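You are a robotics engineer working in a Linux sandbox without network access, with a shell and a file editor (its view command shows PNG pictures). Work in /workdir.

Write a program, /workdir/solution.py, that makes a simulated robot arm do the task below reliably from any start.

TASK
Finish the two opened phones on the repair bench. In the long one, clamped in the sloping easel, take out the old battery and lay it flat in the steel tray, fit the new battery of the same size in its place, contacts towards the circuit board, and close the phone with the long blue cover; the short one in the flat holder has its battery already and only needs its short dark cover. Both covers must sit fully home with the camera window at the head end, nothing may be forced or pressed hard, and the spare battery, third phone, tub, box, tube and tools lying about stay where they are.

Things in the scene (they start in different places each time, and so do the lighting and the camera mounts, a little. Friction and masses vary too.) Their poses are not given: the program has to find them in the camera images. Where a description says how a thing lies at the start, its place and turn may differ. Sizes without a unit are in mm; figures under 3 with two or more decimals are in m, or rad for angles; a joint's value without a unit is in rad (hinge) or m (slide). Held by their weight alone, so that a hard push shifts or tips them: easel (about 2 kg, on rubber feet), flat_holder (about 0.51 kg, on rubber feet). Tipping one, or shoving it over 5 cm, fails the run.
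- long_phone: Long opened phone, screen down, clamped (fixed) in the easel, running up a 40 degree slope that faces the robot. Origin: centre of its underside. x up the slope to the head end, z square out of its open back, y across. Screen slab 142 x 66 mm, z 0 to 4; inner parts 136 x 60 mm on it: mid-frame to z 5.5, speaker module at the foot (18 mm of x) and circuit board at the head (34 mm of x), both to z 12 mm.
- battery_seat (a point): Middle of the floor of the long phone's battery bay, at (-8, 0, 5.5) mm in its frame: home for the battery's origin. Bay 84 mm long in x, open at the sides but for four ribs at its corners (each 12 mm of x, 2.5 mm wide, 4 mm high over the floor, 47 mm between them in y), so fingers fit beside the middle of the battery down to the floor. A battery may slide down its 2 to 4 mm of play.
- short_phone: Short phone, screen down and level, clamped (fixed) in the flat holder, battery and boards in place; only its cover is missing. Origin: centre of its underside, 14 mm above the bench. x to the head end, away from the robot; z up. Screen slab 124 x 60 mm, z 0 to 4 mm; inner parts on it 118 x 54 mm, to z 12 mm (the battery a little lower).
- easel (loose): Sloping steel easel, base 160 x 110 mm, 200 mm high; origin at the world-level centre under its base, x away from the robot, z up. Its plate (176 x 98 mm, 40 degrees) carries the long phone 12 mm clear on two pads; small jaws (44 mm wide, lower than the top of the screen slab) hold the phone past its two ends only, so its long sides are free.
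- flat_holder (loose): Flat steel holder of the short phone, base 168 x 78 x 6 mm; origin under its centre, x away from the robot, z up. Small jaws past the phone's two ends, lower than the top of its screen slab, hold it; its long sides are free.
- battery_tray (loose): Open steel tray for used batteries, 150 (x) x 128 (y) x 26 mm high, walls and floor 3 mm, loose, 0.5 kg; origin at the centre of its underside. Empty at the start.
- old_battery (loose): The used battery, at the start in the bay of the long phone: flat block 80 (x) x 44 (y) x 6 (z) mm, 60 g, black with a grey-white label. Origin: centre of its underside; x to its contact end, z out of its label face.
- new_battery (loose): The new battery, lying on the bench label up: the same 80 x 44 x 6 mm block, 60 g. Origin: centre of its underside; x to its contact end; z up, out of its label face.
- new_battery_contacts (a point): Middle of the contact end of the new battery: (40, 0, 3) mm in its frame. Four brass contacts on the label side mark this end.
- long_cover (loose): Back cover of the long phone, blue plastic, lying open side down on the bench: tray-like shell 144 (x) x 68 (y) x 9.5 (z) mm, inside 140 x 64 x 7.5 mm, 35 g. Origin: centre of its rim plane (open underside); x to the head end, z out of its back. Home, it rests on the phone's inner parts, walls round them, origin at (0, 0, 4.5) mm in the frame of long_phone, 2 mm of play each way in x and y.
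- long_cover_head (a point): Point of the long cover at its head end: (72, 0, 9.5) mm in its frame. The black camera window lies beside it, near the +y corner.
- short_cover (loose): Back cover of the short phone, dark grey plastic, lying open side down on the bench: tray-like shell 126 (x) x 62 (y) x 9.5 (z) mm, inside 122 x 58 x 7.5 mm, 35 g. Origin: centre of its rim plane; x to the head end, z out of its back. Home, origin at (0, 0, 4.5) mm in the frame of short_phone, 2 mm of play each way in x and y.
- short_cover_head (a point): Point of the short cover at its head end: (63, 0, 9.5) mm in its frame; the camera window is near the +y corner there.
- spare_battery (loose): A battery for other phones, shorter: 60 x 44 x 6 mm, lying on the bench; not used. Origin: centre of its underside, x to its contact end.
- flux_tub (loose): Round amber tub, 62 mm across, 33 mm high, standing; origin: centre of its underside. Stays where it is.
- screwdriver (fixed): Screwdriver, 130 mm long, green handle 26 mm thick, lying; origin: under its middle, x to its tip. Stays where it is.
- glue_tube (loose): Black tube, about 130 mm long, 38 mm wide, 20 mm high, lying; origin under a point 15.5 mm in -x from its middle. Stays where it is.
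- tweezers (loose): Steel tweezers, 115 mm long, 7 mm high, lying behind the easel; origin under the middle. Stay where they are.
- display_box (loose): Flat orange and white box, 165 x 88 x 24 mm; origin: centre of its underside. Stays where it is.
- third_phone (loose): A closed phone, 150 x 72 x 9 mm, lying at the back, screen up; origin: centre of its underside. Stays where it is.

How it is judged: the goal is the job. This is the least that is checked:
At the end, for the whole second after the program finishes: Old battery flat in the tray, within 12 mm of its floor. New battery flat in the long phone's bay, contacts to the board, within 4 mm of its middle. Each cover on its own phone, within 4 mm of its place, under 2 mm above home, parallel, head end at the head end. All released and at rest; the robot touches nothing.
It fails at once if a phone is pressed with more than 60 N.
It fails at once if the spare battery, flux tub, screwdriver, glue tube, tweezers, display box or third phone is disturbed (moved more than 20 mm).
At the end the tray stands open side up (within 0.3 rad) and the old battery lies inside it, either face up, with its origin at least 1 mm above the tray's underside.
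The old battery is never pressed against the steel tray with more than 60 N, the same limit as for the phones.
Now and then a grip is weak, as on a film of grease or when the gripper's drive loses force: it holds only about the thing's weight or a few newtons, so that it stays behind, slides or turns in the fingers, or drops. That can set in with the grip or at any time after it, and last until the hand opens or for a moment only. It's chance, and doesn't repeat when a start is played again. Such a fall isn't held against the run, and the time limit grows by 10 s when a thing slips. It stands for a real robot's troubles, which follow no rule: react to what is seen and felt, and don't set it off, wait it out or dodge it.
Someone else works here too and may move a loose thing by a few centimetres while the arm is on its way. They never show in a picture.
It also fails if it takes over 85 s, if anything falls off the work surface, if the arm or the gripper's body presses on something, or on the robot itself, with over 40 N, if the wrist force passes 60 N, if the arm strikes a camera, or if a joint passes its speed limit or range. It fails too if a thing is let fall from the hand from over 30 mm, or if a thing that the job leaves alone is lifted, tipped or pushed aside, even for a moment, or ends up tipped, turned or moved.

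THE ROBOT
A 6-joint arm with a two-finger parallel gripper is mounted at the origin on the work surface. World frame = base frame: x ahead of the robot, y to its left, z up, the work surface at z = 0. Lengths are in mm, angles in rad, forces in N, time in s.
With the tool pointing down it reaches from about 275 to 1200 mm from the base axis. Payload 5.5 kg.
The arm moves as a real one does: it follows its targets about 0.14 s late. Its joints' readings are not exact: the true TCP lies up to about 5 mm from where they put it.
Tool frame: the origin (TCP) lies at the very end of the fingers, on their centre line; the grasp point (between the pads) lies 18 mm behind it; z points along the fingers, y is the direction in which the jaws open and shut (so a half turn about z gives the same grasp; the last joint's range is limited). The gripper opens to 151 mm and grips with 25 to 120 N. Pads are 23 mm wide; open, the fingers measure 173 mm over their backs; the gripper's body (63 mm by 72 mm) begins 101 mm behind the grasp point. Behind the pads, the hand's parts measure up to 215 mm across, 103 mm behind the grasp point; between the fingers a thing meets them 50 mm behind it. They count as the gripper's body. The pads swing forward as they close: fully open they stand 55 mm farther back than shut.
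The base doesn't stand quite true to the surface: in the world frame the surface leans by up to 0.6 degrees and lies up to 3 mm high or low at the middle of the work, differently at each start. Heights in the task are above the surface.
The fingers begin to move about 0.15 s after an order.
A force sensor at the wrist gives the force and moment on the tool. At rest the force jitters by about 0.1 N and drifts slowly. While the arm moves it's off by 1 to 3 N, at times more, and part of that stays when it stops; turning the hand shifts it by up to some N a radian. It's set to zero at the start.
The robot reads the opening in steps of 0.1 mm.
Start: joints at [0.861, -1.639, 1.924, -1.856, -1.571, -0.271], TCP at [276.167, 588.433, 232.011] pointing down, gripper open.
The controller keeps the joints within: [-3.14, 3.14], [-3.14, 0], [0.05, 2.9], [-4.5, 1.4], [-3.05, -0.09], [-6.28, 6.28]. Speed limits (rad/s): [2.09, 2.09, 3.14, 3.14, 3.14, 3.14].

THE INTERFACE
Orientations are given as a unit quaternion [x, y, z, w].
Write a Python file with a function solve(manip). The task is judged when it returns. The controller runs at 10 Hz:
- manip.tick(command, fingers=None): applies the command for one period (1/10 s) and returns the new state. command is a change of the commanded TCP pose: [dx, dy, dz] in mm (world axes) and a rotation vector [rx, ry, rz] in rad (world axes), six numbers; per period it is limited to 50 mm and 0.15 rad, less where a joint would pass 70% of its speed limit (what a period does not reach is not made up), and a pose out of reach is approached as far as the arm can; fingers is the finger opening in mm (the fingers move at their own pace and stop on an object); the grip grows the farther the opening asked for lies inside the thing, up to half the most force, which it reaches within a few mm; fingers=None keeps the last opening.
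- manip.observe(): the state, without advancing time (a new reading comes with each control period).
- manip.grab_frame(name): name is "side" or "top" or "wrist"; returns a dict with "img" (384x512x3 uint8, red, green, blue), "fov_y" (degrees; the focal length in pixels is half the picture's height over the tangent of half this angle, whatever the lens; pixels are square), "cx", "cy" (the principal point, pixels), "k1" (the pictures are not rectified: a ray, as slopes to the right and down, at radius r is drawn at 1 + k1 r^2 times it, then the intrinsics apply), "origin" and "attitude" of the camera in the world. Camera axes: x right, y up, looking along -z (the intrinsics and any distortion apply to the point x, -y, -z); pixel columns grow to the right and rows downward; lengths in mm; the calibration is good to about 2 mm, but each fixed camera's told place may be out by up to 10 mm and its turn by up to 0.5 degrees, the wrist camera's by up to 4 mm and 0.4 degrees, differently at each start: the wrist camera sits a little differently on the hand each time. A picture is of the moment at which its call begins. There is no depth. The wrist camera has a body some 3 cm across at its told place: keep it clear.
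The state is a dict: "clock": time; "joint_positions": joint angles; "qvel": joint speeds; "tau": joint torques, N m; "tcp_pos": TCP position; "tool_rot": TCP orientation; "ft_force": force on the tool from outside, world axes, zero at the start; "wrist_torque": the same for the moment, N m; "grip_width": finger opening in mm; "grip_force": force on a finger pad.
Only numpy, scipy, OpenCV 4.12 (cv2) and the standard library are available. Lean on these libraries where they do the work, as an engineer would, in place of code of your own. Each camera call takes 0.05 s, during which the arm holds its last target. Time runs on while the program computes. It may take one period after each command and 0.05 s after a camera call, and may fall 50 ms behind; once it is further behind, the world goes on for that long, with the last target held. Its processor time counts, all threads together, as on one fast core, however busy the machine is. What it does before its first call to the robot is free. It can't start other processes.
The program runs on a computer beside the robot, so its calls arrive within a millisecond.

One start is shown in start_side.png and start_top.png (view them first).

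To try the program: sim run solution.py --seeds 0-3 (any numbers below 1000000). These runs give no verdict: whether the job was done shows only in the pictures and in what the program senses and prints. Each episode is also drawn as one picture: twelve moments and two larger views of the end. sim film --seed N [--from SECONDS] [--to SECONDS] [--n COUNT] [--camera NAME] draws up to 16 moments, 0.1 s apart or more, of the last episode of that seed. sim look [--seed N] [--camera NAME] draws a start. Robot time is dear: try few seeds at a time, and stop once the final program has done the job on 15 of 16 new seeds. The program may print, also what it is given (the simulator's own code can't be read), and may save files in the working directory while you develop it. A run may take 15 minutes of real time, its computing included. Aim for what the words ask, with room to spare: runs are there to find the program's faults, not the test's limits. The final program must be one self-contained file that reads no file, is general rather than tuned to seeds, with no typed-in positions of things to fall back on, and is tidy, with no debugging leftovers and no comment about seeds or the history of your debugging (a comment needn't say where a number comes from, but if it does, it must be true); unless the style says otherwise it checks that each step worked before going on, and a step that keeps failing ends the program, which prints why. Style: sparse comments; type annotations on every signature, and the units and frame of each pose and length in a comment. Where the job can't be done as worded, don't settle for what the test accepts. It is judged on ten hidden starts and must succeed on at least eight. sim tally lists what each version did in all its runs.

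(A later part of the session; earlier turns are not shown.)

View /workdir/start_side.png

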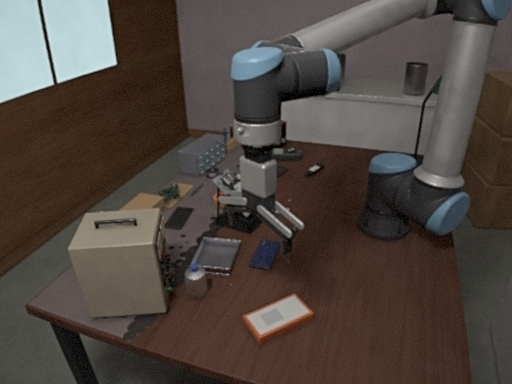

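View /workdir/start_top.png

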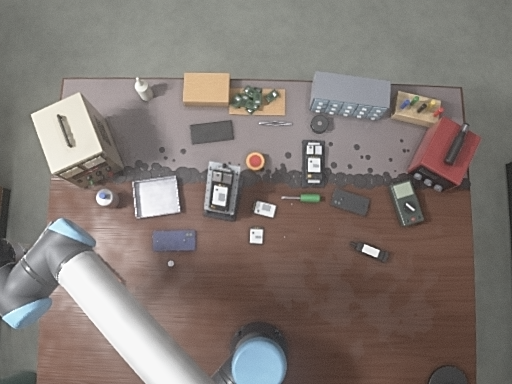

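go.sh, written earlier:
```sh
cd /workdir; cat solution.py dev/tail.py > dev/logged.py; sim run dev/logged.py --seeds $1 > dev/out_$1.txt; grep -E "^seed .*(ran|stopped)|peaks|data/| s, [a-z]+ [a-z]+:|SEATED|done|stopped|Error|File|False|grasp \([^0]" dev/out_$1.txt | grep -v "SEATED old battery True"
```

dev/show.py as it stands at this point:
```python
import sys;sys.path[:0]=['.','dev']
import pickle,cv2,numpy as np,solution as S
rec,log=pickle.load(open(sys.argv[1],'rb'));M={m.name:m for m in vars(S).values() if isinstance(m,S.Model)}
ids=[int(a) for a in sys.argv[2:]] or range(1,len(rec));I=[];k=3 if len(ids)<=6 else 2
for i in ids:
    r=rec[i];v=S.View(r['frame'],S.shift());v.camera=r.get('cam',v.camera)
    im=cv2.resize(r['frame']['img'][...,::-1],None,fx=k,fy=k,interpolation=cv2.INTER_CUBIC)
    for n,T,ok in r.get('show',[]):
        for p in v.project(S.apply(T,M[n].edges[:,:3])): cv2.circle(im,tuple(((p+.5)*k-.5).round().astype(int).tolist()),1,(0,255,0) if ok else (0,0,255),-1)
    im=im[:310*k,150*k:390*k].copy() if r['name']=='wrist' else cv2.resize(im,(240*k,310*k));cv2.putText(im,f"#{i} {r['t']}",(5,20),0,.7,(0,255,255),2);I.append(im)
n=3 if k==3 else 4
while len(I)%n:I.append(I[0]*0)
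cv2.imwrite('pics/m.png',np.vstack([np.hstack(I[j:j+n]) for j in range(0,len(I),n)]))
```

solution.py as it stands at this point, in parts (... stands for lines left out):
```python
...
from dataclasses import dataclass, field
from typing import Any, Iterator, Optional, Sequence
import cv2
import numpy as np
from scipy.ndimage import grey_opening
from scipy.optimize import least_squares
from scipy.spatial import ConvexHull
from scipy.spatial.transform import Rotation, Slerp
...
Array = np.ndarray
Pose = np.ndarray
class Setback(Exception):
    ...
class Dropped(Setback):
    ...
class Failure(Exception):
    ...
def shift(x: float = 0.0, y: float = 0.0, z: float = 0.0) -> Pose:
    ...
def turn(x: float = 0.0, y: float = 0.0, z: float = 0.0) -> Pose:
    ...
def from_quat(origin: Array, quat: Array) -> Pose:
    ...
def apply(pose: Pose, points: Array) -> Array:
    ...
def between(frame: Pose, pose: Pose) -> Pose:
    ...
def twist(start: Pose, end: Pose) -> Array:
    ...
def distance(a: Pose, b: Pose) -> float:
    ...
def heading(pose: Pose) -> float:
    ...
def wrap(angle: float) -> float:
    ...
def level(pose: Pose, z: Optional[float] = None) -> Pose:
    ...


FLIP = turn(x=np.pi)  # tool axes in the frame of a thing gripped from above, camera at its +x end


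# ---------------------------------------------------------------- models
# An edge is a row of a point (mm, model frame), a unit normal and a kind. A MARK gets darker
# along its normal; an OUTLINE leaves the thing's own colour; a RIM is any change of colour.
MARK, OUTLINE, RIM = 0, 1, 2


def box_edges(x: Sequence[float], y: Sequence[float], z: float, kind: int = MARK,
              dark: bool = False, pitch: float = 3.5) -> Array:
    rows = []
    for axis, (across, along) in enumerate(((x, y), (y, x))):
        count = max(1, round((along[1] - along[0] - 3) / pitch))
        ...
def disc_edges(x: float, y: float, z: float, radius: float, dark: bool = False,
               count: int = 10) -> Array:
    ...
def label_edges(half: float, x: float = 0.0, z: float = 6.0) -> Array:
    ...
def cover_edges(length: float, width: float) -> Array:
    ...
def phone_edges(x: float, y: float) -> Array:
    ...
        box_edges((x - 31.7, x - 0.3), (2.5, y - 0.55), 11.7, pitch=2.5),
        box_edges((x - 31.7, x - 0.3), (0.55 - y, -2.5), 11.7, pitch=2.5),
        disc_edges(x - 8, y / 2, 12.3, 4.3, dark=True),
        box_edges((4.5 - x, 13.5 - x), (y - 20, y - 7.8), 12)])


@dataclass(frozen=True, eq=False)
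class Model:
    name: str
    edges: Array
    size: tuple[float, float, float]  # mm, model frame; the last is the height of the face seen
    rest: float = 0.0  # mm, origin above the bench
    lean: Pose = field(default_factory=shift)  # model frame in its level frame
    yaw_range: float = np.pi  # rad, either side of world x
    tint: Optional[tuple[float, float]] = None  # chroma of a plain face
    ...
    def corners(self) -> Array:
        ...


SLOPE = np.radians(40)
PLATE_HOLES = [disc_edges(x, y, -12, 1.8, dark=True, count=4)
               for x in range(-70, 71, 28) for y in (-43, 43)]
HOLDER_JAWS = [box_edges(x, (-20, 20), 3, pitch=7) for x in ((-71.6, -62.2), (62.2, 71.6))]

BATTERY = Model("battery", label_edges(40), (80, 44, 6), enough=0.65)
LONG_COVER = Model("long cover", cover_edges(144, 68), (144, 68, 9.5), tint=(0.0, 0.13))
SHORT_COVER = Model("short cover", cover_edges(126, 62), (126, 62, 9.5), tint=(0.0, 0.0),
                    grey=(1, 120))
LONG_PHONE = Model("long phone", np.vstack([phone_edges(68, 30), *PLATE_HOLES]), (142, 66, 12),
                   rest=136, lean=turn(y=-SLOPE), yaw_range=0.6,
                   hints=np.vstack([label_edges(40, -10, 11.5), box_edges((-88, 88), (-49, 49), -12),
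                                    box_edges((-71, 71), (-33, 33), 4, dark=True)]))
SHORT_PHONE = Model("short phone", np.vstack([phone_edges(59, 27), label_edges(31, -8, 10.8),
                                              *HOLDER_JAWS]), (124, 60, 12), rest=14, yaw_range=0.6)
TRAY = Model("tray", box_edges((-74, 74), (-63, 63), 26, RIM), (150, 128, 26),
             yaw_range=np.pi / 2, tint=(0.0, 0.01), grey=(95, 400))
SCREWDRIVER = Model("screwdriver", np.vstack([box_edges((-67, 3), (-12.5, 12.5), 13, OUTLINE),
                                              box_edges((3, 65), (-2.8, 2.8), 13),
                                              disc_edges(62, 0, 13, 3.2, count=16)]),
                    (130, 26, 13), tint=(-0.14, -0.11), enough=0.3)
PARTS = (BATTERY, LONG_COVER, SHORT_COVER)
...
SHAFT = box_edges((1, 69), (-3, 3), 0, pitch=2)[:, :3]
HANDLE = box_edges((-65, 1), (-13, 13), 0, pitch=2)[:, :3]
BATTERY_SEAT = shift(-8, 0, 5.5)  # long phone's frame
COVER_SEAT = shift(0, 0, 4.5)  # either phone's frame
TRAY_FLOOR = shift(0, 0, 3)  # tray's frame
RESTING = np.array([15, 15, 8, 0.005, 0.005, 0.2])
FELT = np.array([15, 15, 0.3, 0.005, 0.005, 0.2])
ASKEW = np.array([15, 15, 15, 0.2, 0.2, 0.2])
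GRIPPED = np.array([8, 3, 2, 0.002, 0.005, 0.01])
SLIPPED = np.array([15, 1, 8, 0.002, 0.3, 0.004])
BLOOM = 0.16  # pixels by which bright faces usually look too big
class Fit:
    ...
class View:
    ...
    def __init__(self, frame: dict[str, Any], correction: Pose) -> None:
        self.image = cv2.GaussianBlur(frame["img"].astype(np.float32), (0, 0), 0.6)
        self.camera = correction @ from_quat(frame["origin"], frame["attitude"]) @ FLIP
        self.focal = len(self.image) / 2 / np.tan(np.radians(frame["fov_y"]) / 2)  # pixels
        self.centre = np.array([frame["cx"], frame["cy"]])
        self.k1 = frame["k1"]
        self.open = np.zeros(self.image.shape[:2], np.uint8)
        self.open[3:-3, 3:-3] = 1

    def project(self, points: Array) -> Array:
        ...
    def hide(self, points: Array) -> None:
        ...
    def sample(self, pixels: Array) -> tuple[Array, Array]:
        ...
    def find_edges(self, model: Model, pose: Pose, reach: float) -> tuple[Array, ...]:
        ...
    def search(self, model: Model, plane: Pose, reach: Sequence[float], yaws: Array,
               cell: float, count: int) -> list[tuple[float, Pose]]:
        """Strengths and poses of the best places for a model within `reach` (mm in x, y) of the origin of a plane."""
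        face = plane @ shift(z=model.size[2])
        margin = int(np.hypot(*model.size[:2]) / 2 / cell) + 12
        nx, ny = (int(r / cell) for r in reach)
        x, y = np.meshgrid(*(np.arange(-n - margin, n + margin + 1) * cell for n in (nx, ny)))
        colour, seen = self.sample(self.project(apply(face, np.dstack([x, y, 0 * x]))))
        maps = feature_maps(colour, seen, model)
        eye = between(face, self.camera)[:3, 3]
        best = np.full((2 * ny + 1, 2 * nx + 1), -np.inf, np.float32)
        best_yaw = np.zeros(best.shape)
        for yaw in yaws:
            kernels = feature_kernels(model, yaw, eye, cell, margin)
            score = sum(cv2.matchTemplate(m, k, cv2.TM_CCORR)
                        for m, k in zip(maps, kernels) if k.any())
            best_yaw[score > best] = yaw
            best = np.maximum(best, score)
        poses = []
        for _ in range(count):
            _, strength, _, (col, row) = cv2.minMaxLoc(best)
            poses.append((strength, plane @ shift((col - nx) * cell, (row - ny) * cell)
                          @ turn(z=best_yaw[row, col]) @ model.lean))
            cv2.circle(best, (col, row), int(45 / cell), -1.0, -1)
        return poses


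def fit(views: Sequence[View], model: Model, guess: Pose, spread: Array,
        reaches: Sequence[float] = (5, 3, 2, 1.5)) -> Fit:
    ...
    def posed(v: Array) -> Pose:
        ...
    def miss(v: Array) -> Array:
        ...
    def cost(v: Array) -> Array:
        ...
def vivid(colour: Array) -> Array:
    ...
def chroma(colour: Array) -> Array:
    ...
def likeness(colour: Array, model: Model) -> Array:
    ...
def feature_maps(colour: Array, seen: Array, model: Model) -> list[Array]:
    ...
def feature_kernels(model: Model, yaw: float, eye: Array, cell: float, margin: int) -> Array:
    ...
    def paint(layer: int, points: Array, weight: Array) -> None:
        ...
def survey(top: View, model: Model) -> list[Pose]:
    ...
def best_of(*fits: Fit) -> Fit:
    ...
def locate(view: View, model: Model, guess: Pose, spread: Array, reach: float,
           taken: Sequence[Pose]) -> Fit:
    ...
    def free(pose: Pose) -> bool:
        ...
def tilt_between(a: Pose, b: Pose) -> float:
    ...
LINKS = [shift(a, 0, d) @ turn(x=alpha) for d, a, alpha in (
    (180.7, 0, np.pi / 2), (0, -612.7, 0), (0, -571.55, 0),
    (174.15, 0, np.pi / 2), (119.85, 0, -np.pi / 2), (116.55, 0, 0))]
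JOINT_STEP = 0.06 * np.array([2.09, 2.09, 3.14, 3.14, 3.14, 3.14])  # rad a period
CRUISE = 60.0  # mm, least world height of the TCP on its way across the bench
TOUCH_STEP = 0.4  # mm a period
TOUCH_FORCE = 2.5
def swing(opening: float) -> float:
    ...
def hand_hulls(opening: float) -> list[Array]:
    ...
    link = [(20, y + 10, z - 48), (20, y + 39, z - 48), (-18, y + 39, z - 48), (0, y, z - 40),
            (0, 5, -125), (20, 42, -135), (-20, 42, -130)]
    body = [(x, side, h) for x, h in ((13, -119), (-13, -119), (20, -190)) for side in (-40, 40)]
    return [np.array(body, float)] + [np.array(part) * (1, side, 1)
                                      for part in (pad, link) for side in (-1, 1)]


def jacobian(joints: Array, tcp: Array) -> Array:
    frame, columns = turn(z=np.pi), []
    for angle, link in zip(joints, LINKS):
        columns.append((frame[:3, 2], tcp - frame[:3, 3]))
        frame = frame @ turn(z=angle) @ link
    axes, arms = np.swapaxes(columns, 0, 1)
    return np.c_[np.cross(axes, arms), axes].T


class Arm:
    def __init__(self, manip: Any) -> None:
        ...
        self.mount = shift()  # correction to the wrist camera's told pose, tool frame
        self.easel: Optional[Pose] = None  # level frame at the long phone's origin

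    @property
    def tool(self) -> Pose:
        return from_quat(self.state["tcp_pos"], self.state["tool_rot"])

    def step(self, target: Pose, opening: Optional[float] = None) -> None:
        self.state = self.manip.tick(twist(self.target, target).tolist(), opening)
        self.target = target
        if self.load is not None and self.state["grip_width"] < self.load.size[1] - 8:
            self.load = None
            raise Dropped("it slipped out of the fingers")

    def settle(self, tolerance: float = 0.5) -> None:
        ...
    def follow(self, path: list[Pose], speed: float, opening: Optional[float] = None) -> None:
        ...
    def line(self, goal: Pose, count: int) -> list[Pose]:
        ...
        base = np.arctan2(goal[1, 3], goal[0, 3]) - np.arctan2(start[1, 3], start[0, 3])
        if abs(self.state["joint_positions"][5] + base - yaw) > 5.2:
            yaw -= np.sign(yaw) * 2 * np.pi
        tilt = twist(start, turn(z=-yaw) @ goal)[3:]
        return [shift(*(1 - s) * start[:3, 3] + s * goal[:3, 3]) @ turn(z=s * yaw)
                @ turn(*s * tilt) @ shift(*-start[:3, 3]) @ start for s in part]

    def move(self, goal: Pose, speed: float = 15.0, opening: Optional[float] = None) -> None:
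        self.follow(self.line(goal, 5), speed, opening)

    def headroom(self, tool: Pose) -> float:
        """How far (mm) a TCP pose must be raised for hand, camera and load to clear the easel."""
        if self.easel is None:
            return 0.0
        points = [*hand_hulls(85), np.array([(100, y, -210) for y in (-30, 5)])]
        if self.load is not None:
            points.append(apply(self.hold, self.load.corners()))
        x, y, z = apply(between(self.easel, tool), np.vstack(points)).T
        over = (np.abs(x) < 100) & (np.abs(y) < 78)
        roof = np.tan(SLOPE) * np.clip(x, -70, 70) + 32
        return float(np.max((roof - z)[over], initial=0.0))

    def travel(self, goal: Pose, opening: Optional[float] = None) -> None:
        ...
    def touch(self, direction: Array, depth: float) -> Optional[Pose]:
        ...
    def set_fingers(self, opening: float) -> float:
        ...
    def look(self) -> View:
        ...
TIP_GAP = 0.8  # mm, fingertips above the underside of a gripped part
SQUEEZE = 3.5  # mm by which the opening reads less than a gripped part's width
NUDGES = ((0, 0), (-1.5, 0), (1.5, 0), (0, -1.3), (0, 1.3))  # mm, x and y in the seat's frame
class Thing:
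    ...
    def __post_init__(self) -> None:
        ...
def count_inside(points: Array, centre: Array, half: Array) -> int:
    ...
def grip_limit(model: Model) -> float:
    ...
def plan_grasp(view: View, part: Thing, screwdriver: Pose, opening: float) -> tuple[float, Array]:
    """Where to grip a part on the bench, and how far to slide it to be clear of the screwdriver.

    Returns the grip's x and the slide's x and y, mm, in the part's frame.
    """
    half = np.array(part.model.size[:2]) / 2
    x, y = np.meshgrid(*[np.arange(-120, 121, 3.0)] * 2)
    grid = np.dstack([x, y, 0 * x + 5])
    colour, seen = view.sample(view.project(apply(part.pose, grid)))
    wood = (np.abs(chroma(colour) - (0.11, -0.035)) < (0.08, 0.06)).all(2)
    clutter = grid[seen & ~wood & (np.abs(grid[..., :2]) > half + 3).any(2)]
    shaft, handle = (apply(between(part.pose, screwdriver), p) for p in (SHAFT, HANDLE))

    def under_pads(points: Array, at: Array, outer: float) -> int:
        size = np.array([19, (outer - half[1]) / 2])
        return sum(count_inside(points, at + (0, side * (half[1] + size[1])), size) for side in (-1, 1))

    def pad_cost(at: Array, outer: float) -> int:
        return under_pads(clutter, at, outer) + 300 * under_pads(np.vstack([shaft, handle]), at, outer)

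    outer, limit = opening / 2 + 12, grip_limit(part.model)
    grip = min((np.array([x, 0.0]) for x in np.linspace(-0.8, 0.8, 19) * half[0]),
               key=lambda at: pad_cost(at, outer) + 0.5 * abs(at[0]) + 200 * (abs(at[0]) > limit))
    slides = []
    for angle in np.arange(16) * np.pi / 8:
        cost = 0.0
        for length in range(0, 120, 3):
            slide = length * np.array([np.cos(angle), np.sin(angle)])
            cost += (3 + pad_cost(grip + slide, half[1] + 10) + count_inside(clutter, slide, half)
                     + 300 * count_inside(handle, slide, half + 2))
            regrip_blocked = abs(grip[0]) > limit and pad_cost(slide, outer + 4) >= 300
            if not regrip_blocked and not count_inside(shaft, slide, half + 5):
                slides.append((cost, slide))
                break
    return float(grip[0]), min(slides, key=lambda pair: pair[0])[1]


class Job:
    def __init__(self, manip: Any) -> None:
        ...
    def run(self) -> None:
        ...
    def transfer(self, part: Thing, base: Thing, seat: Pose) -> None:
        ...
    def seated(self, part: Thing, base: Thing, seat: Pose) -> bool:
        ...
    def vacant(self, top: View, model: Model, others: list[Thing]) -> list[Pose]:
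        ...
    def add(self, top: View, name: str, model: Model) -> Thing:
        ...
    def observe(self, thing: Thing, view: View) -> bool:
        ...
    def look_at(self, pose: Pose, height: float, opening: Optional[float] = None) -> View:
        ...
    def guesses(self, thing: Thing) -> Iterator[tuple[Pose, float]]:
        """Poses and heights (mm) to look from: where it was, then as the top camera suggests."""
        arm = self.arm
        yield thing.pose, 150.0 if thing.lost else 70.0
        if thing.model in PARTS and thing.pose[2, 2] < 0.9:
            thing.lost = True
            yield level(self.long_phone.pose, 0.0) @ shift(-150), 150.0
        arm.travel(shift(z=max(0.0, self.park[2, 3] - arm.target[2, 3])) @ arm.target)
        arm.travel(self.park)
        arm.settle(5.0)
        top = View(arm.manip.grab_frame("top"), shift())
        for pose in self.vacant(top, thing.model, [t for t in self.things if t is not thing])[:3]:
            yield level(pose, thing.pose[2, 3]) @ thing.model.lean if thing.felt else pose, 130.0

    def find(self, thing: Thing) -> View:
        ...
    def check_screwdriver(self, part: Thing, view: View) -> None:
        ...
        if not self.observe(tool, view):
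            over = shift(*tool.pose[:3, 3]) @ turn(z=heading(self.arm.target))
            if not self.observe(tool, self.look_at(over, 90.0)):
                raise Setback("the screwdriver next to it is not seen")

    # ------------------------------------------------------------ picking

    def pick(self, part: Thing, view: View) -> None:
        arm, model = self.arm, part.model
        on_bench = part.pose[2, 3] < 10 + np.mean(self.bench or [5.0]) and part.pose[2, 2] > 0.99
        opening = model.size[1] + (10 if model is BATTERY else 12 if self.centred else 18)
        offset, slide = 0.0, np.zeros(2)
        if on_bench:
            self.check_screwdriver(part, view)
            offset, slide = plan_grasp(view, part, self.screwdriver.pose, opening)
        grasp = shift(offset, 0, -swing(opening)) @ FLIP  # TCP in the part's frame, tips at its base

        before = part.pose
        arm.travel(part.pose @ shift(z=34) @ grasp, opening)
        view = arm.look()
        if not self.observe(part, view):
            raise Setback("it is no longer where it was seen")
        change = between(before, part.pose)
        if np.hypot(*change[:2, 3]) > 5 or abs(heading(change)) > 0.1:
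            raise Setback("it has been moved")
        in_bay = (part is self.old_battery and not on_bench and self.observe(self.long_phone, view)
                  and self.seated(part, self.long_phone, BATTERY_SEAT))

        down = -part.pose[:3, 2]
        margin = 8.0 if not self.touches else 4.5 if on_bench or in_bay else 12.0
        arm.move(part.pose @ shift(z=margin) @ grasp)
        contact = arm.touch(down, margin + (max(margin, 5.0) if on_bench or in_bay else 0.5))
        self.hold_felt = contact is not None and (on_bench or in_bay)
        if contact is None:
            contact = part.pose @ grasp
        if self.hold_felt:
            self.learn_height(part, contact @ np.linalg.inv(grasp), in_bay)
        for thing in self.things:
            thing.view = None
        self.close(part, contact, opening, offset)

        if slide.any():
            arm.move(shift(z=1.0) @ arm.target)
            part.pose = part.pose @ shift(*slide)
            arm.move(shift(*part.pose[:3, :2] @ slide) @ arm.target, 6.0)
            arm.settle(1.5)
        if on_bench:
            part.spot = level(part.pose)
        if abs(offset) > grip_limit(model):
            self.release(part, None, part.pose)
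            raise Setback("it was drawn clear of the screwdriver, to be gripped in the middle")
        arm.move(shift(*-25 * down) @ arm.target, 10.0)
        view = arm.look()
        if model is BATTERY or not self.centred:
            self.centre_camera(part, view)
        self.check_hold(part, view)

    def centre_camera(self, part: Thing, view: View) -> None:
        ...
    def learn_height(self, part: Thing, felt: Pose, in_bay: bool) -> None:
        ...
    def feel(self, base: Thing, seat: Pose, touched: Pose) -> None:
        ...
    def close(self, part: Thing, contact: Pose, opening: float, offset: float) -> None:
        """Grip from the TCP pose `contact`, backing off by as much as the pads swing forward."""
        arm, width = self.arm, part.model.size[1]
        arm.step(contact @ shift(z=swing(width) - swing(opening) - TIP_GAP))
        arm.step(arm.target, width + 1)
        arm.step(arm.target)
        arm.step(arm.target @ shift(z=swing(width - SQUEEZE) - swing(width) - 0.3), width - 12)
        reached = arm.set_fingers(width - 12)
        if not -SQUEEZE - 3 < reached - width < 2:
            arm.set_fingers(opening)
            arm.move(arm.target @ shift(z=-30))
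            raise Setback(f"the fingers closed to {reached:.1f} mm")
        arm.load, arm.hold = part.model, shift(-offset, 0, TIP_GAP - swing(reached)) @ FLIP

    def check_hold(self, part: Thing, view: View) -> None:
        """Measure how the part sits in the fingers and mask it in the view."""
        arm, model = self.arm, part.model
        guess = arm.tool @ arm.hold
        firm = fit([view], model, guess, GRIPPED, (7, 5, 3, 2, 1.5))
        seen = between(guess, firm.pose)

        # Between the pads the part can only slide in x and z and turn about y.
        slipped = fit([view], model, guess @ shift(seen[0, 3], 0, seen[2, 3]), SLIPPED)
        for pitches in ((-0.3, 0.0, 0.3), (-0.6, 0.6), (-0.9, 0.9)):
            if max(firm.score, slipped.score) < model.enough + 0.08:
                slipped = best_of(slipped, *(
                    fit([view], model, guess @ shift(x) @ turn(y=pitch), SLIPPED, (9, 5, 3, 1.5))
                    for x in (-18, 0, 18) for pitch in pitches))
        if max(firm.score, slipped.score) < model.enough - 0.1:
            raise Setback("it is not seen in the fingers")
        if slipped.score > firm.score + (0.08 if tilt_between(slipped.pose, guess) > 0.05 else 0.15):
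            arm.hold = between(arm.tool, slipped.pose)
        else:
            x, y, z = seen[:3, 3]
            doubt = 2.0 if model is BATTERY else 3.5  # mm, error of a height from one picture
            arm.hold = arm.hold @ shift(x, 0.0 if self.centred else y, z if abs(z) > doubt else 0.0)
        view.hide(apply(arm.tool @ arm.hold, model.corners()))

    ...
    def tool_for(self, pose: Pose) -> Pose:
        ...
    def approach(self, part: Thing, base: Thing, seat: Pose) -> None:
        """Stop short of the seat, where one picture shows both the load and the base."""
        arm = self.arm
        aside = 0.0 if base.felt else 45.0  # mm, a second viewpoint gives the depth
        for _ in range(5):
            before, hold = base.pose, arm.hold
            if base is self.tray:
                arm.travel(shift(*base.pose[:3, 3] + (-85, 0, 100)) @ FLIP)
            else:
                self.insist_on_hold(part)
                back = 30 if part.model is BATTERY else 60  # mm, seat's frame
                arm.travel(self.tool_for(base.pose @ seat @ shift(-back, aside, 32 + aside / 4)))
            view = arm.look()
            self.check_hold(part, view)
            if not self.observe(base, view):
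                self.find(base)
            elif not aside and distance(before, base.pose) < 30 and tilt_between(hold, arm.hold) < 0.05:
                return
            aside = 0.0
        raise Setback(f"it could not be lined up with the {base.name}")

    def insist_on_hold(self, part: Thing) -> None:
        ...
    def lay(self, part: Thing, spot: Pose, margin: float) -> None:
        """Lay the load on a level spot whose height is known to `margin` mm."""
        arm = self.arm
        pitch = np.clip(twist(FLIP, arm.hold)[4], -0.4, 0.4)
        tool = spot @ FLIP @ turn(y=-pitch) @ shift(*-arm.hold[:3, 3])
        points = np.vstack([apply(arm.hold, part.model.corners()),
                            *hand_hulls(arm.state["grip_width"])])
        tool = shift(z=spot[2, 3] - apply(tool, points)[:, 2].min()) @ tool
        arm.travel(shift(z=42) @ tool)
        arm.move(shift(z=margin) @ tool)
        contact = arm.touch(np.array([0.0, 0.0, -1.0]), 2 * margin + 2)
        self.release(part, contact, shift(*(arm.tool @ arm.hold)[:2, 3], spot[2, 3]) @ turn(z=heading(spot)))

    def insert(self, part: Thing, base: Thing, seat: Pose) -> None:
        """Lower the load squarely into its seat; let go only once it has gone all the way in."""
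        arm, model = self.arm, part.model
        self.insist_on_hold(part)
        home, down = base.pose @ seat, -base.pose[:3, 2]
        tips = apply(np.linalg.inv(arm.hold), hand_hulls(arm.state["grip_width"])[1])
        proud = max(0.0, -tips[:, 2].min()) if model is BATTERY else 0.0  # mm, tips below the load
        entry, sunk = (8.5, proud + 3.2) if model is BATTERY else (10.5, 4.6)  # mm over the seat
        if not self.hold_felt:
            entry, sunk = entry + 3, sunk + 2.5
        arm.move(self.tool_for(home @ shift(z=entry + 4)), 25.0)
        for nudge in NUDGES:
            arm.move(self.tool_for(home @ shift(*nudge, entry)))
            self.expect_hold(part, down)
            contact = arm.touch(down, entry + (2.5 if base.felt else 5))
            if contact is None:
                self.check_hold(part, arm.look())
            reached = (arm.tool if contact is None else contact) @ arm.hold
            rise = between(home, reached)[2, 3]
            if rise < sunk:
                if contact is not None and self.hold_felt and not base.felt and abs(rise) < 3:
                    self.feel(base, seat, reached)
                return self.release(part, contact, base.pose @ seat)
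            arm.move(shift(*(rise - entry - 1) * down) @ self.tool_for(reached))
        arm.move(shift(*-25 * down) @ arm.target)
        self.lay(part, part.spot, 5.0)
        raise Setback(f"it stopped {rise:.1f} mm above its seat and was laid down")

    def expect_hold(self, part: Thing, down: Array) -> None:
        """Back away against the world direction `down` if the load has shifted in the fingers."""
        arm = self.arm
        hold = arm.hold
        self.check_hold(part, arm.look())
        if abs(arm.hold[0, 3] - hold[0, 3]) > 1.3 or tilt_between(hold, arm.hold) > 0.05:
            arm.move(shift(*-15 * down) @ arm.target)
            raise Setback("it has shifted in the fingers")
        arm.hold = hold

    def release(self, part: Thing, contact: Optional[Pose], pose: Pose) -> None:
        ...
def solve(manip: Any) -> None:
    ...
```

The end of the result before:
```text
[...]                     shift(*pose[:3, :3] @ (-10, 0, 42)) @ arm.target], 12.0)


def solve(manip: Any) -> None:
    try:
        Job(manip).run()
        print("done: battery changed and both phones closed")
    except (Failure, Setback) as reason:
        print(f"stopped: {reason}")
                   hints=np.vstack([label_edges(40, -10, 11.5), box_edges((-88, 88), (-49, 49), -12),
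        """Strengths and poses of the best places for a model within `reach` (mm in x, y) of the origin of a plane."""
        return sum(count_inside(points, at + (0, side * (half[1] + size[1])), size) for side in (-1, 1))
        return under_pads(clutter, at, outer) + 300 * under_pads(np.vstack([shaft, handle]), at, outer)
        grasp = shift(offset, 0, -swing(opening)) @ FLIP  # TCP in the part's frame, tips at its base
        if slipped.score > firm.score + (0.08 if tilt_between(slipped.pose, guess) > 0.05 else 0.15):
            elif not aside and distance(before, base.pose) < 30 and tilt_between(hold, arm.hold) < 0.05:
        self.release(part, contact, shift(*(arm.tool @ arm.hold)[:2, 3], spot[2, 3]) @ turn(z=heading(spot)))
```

```bash
cd /workdir; python3 - <<'E'
import re
s=open('solution.py').read()
def rep(a,b):
    global s
    assert s.count(a)==1,(a,s.count(a)); s=s.replace(a,b)
rep("class Model:\n    name: str\n","class Model:\n")
i=s.index('BATTERY = Model(');j=s.index("PARTS = (")
s=s[:i]+'''BATTERY = Model(label_edges(40), (80, 44, 6), enough=0.65)
LONG_COVER = Model(cover_edges(144, 68), (144, 68, 9.5), tint=(0.0, 0.13))
SHORT_COVER = Model(cover_edges(126, 62), (126, 62, 9.5), tint=(0.0, 0.0), grey=(1, 120))
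LONG_PHONE = Model(
    np.vstack([phone_edges(68, 30), *PLATE_HOLES]), (142, 66, 12),
    rest=135, lean=turn(y=-SLOPE), yaw_range=0.6,
    hints=np.vstack([label_edges(40, -10, 11.5), box_edges((-88, 88), (-49, 49), -12),
                     box_edges((-71, 71), (-33, 33), 4, dark=True)]))
SHORT_PHONE = Model(
    np.vstack([phone_edges(59, 27), label_edges(31, -8, 10.8), *HOLDER_JAWS]), (124, 60, 12),
    rest=14, yaw_range=0.6)
TRAY = Model(box_edges((-74, 74), (-63, 63), 26, RIM), (150, 128, 26),
             yaw_range=np.pi / 2, tint=(0.0, 0.01), grey=(95, 400))
SCREWDRIVER = Model(
    np.vstack([box_edges((-67, 3), (-12.5, 12.5), 13, OUTLINE), box_edges((3, 65), (-2.8, 2.8), 13),
               disc_edges(62, 0, 13, 3.2, count=16)]), (130, 26, 13),
    tint=(-0.14, -0.11), enough=0.3)
'''+s[j:]
rep("# along its normal; an OUTLINE leaves the thing's own colour; a RIM is any change of colour.\n","# along its normal; an OUTLINE leaves the thing's own colour; a RIM is any change of colour.\n# All lengths in this section are in mm, in the frame of the thing modelled.\n")
rep('''"""Strengths and poses of the best places for a model within `reach` (mm in x, y) of the origin of a plane."""''','''"""Strengths and poses of a model's best places on a plane.

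        `reach` is in mm, along x and y from the plane's origin; `cell` is the grid's pitch, mm.
        """''')
rep('''        return sum(count_inside(points, at + (0, side * (half[1] + size[1])), size) for side in (-1, 1))''','''        return sum(count_inside(points, at + (0, side * (half[1] + size[1])), size)
                   for side in (-1, 1))''')
rep("under_pads(np.vstack([shaft, handle]), at, outer)","under_pads(solid, at, outer)")
rep("for p in (SHAFT, HANDLE))\n","for p in (SHAFT, HANDLE))\n    solid = np.vstack([shaft, handle])\n")
rep("  # TCP in the part's frame, tips at its base","  # TCP, part's frame, tips at its base")
rep('''        if slipped.score > firm.score + (0.08 if tilt_between(slipped.pose, guess) > 0.05 else 0.15):''','''        lead = 0.08 if tilt_between(slipped.pose, guess) > 0.06 else 0.15
        if slipped.score > firm.score + lead:''')
rep('''            elif not aside and distance(before, base.pose) < 30 and tilt_between(hold, arm.hold) < 0.05:''','''            elif (not aside and distance(before, base.pose) < 30
                  and tilt_between(hold, arm.hold) < 0.05):''')
rep('''        self.release(part, contact, shift(*(arm.tool @ arm.hold)[:2, 3], spot[2, 3]) @ turn(z=heading(spot)))''','''        self.release(part, contact, spot)''')
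rep('''        firm = fit([view], model, guess, GRIPPED, (7, 5, 3, 2, 1.5))
        seen = between(guess, firm.pose)

''','''        firm = best_of(*(fit([view], model, guess, GRIPPED, reaches)
                         for reaches in ((2, 1.5), (7, 5, 3, 2, 1.5))))
        seen = between(guess, firm.pose)

''')
rep("> 1.3 or tilt_between(hold, arm.hold) > 0.05:","> 1.3 or tilt_between(hold, arm.hold) > 0.06:")
rep('''            yield level(pose, thing.pose[2, 3]) @ thing.model.lean if thing.felt else pose, 130.0''','''            yield level(pose, thing.pose[2, 3] if thing.felt else None) @ thing.model.lean, 130.0''')
rep('''    def pick(self, part: Thing, view: View) -> None:
''','''    def pick(self, part: Thing, view: View) -> None:
        """Grip a part that `view` shows across its width, lift it and check the hold."""
''')
rep("        offset, slide = 0.0, np.zeros(2)\n","        offset, slide = 0.0, np.zeros(2)  # mm, part's frame\n")
rep("4.5 if on_bench or in_bay else 12.0\n","4.5 if on_bench or in_bay else 12.0  # mm, along down\n")
rep('''"""Grip from the TCP pose `contact`, backing off by as much as the pads swing forward."""''','''"""Grip from the TCP pose `contact`, backing off by as much as the pads swing forward.

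        `opening` is the fingers' present one and `offset` their x in the part's frame, both mm.
        """''')
rep('''    def step(self, target: Pose, opening: Optional[float] = None) -> None:
''','''    def step(self, target: Pose, opening: Optional[float] = None) -> None:
        """Command a TCP pose, and an opening in mm, for one period."""
''')
rep('''def jacobian(joints: Array, tcp: Array) -> Array:
''','''def jacobian(joints: Array, tcp: Array) -> Array:
    """World twist (mm, rad) of the point `tcp` (mm, world) per rad of each joint."""
''')
rep("speed: float = 15.0, opening: Optional[float] = None) -> None:\n        self.follow(self.line(goal, 5), speed, opening)",'speed: float = 15.0) -> None:\n        """Go straight to a TCP pose at up to `speed` mm a period."""\n        self.follow(self.line(goal, 5), speed)')
rep("        x, y, z = apply(between(self.easel, tool), np.vstack(points)).T\n","        x, y, z = apply(between(self.easel, tool), np.vstack(points)).T  # mm, easel's level frame\n")
rep("for y in (-30, 5)])]\n","for y in (-30, 5)])]  # mm, tool frame\n")
rep("        self.camera = correction @ from_quat","        # Camera pose with z along the line of sight; `correction` acts in the world frame.\n        self.camera = correction @ from_quat")
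rep('''return self.release(part, contact, base.pose @ seat)''','''self.release(part, contact, base.pose @ seat)
                return''')
open('solution.py','w').write(s)
t=open('dev/tail.py').read()
t=t.replace("_REC=[]","for _n in 'BATTERY LONG_COVER SHORT_COVER LONG_PHONE SHORT_PHONE TRAY SCREWDRIVER'.split(): object.__setattr__(globals()[_n],'name',_n)\n_REC=[]")
open('dev/tail.py','w').write(t)
t=open('dev/show.py').read().replace("{m.name:m for m in vars(S).values() if","{n:m for n,m in vars(S).items() if");open('dev/show.py','w').write(t)
E
awk 'length>100' solution.py; (cat solution.py dev/tail.py dev/fault.py; echo "DROP={};CROOK={'short cover':shift(0,3.5,0)}") > dev/f1.py; sim run dev/f1.py --seeds 10 > dev/f1.txt; grep -v "obs .* True" dev/f1.txt | grep -v hold; bash dev/go.sh 13-18 | grep -v "in place,"
```

```text
seed 10: ran (71.51 s, 5.41 s of it while the program computed)
  peaks (forces smoothed over 0.04 s; joint_speed as a share of its limit): {'wrist_N': 17.18, 'joint_speed': 0.56}
  printed:
    data/run_4c391d.pkl
      grasp (0.0, array([0., 0.]))
    7.45 touch 7.44 of 16.0 F [-1.7 -0.2  4.7]
    13.38 touch 2.92 of 12 F [-0.9 -0.4  4.4]
    FAULT crooked
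    14.68 SEATED short cover False [0.0, 3.9, 3.8][-0.0, 0.051, -0.042]
    14.7 s, short cover: it is not seen lying in its place
    15.7 SEATED short cover False [0.5, 3.7, -0.8][-0.001, 0.041, -0.045]
    21.07 touch None of 12.5 F [ 0.1 -0.1  0.1]
    27.44 touch 8.17 of 18.5 F [-0.5  0.1  2.8]
    28.74 SEATED short cover True [0.2, 0.7, -1.7][-0.011, -0.005, -0.0]
    28.7 s, short cover: in place, +0.2 and +0.7 mm from the middle of its seat
    31.87 SEATED old battery True [-1.8, -0.1, 1.3][-0.002, -0.005, -0.0]
    34.29 touch 5.86 of 9.5 F [-2.1  0.5  2.1]
    41.82 touch 12.23 of 20.0 F [-0.2  0.3  3.1]
    43.12 SEATED old battery True [0.0, -0.0, -4.4][1.311, 0.004, -0.004]
    43.1 s, old battery: in place, +0.0 and -0.0 mm from the middle of its seat
      grasp (0.0, array([15.,  0.]))
    48.08 touch 3.41 of 9.5 F [-2.5  1.2  7.2]
    55.76 touch 7.82 of 11.0 F [-10.9   2.    9.3]
    57.06 SEATED new battery True [-2.0, -0.1, 0.3][0.003, 0.0, 0.001]
    57.1 s, new battery: in place, -2.0 and -0.1 mm from the middle of its seat
      grasp (0.0, array([0., 0.]))
    61.62 touch 3.82 of 9.5 F [-1.4  2.9  8. ]
    68.56 touch 9.06 of 13.0 F [-3.3  0.4  3. ]
    69.86 SEATED long cover True [-2.7, 0.3, -0.9][-0.0, -0.0, -0.0]
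    69.9 s, long cover: in place, -2.7 and +0.3 mm from the middle of its seat
    done: battery changed and both phones closed
seed 10 drawn, picture: /workdir/pics/film_28_10.png
1 run
seed 13: ran (71.22 s, 5.47 s of it while the program computed)
  peaks (forces smoothed over 0.04 s; joint_speed as a share of its limit): {'wrist_N': 23.01, 'joint_speed': 0.66}; upsets: ['battery_tray was moved 32 mm at 16.7 s']
    data/run_bf7860.pkl
    10.5 s, short cover: it slipped out of the fingers
    24.98 SEATED short cover True [0.6, 0.1, -1.9][-0.004, -0.006, 0.002]
    50.2 s, new battery: it has shifted in the fingers
    55.17 SEATED new battery True [-2.5, -0.1, -1.2][0.002, 0.001, 0.0]
    69.58 SEATED long cover True [-2.6, -0.3, -1.5][0.002, -0.002, -0.0]
    done: battery changed and both phones closed
seed 14: stopped at 10.26 s: the force at the wrist passed 60 N (10.26 s, 2.42 s of it while the program computed)
  peaks (forces smoothed over 0.04 s; joint_speed as a share of its limit): {'wrist_N': 69.36, 'joint_speed': 0.32}
    data/run_3e3b81.pkl
seed 15: ran (60.43 s, 4.23 s of it while the program computed)
  peaks (forces smoothed over 0.04 s; joint_speed as a share of its limit): {'wrist_N': 24.29, 'joint_speed': 0.59}
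    data/run_4f614a.pkl
    19.63 SEATED short cover True [0.1, 0.2, -0.7][-0.0, -0.007, -0.002]
      grasp (-7.1111111111111125, array([5.5109106e-16, 9.0000000e+00]))
    46.58 SEATED new battery True [-2.8, 0.2, -0.2][0.002, 0.0, 0.0]
    58.77 SEATED long cover True [-2.6, -0.3, -0.2][0.006, -0.001, -0.001]
    done: battery changed and both phones closed
seed 16: ran (63.03 s, 4.67 s of it while the program computed)
  peaks (forces smoothed over 0.04 s; joint_speed as a share of its limit): {'wrist_N': 15.91, 'joint_speed': 0.58}; upsets: ['battery_tray was moved 20 mm at 4.1 s']
    data/run_779000.pkl
    19.43 SEATED short cover True [-0.0, 0.0, -1.5][-0.002, -0.005, -0.001]
    46.36 SEATED new battery True [-2.2, 0.0, -0.8][0.004, 0.001, 0.0]
    61.39 SEATED long cover True [-2.4, -0.4, -0.7][0.002, -0.002, -0.001]
    done: battery changed and both phones closed
seed 17: ran (59.66 s, 4.36 s of it while the program computed)
  peaks (forces smoothed over 0.04 s; joint_speed as a share of its limit): {'wrist_N': 22.34, 'joint_speed': 0.58}
    data/run_5e0c2e.pkl
    18.05 SEATED short cover True [-0.1, 0.3, -2.8][-0.006, -0.005, -0.003]
    44.69 SEATED new battery True [-2.2, -0.2, -0.1][-0.001, 0.0, 0.001]
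    58.02 SEATED long cover True [-3.0, -0.4, -2.7][0.004, 0.004, 0.001]
    done: battery changed and both phones closed
seed 18: ran (58.9 s, 4.5 s of it while the program computed)
  peaks (forces smoothed over 0.04 s; joint_speed as a share of its limit): {'wrist_N': 21.64, 'joint_speed': 0.56}; upsets: ['battery_tray was moved 35 mm at 25.5 s']
    data/run_56eb5e.pkl
    17.95 SEATED short cover True [0.4, 0.2, -2.7][-0.001, -0.006, 0.0]
    43.77 SEATED new battery True [-2.3, -0.5, -0.8][0.001, -0.001, 0.0]
    57.27 SEATED long cover True [-2.5, -0.5, -0.8][0.001, -0.003, -0.001]
    done: battery changed and both phones closed
```

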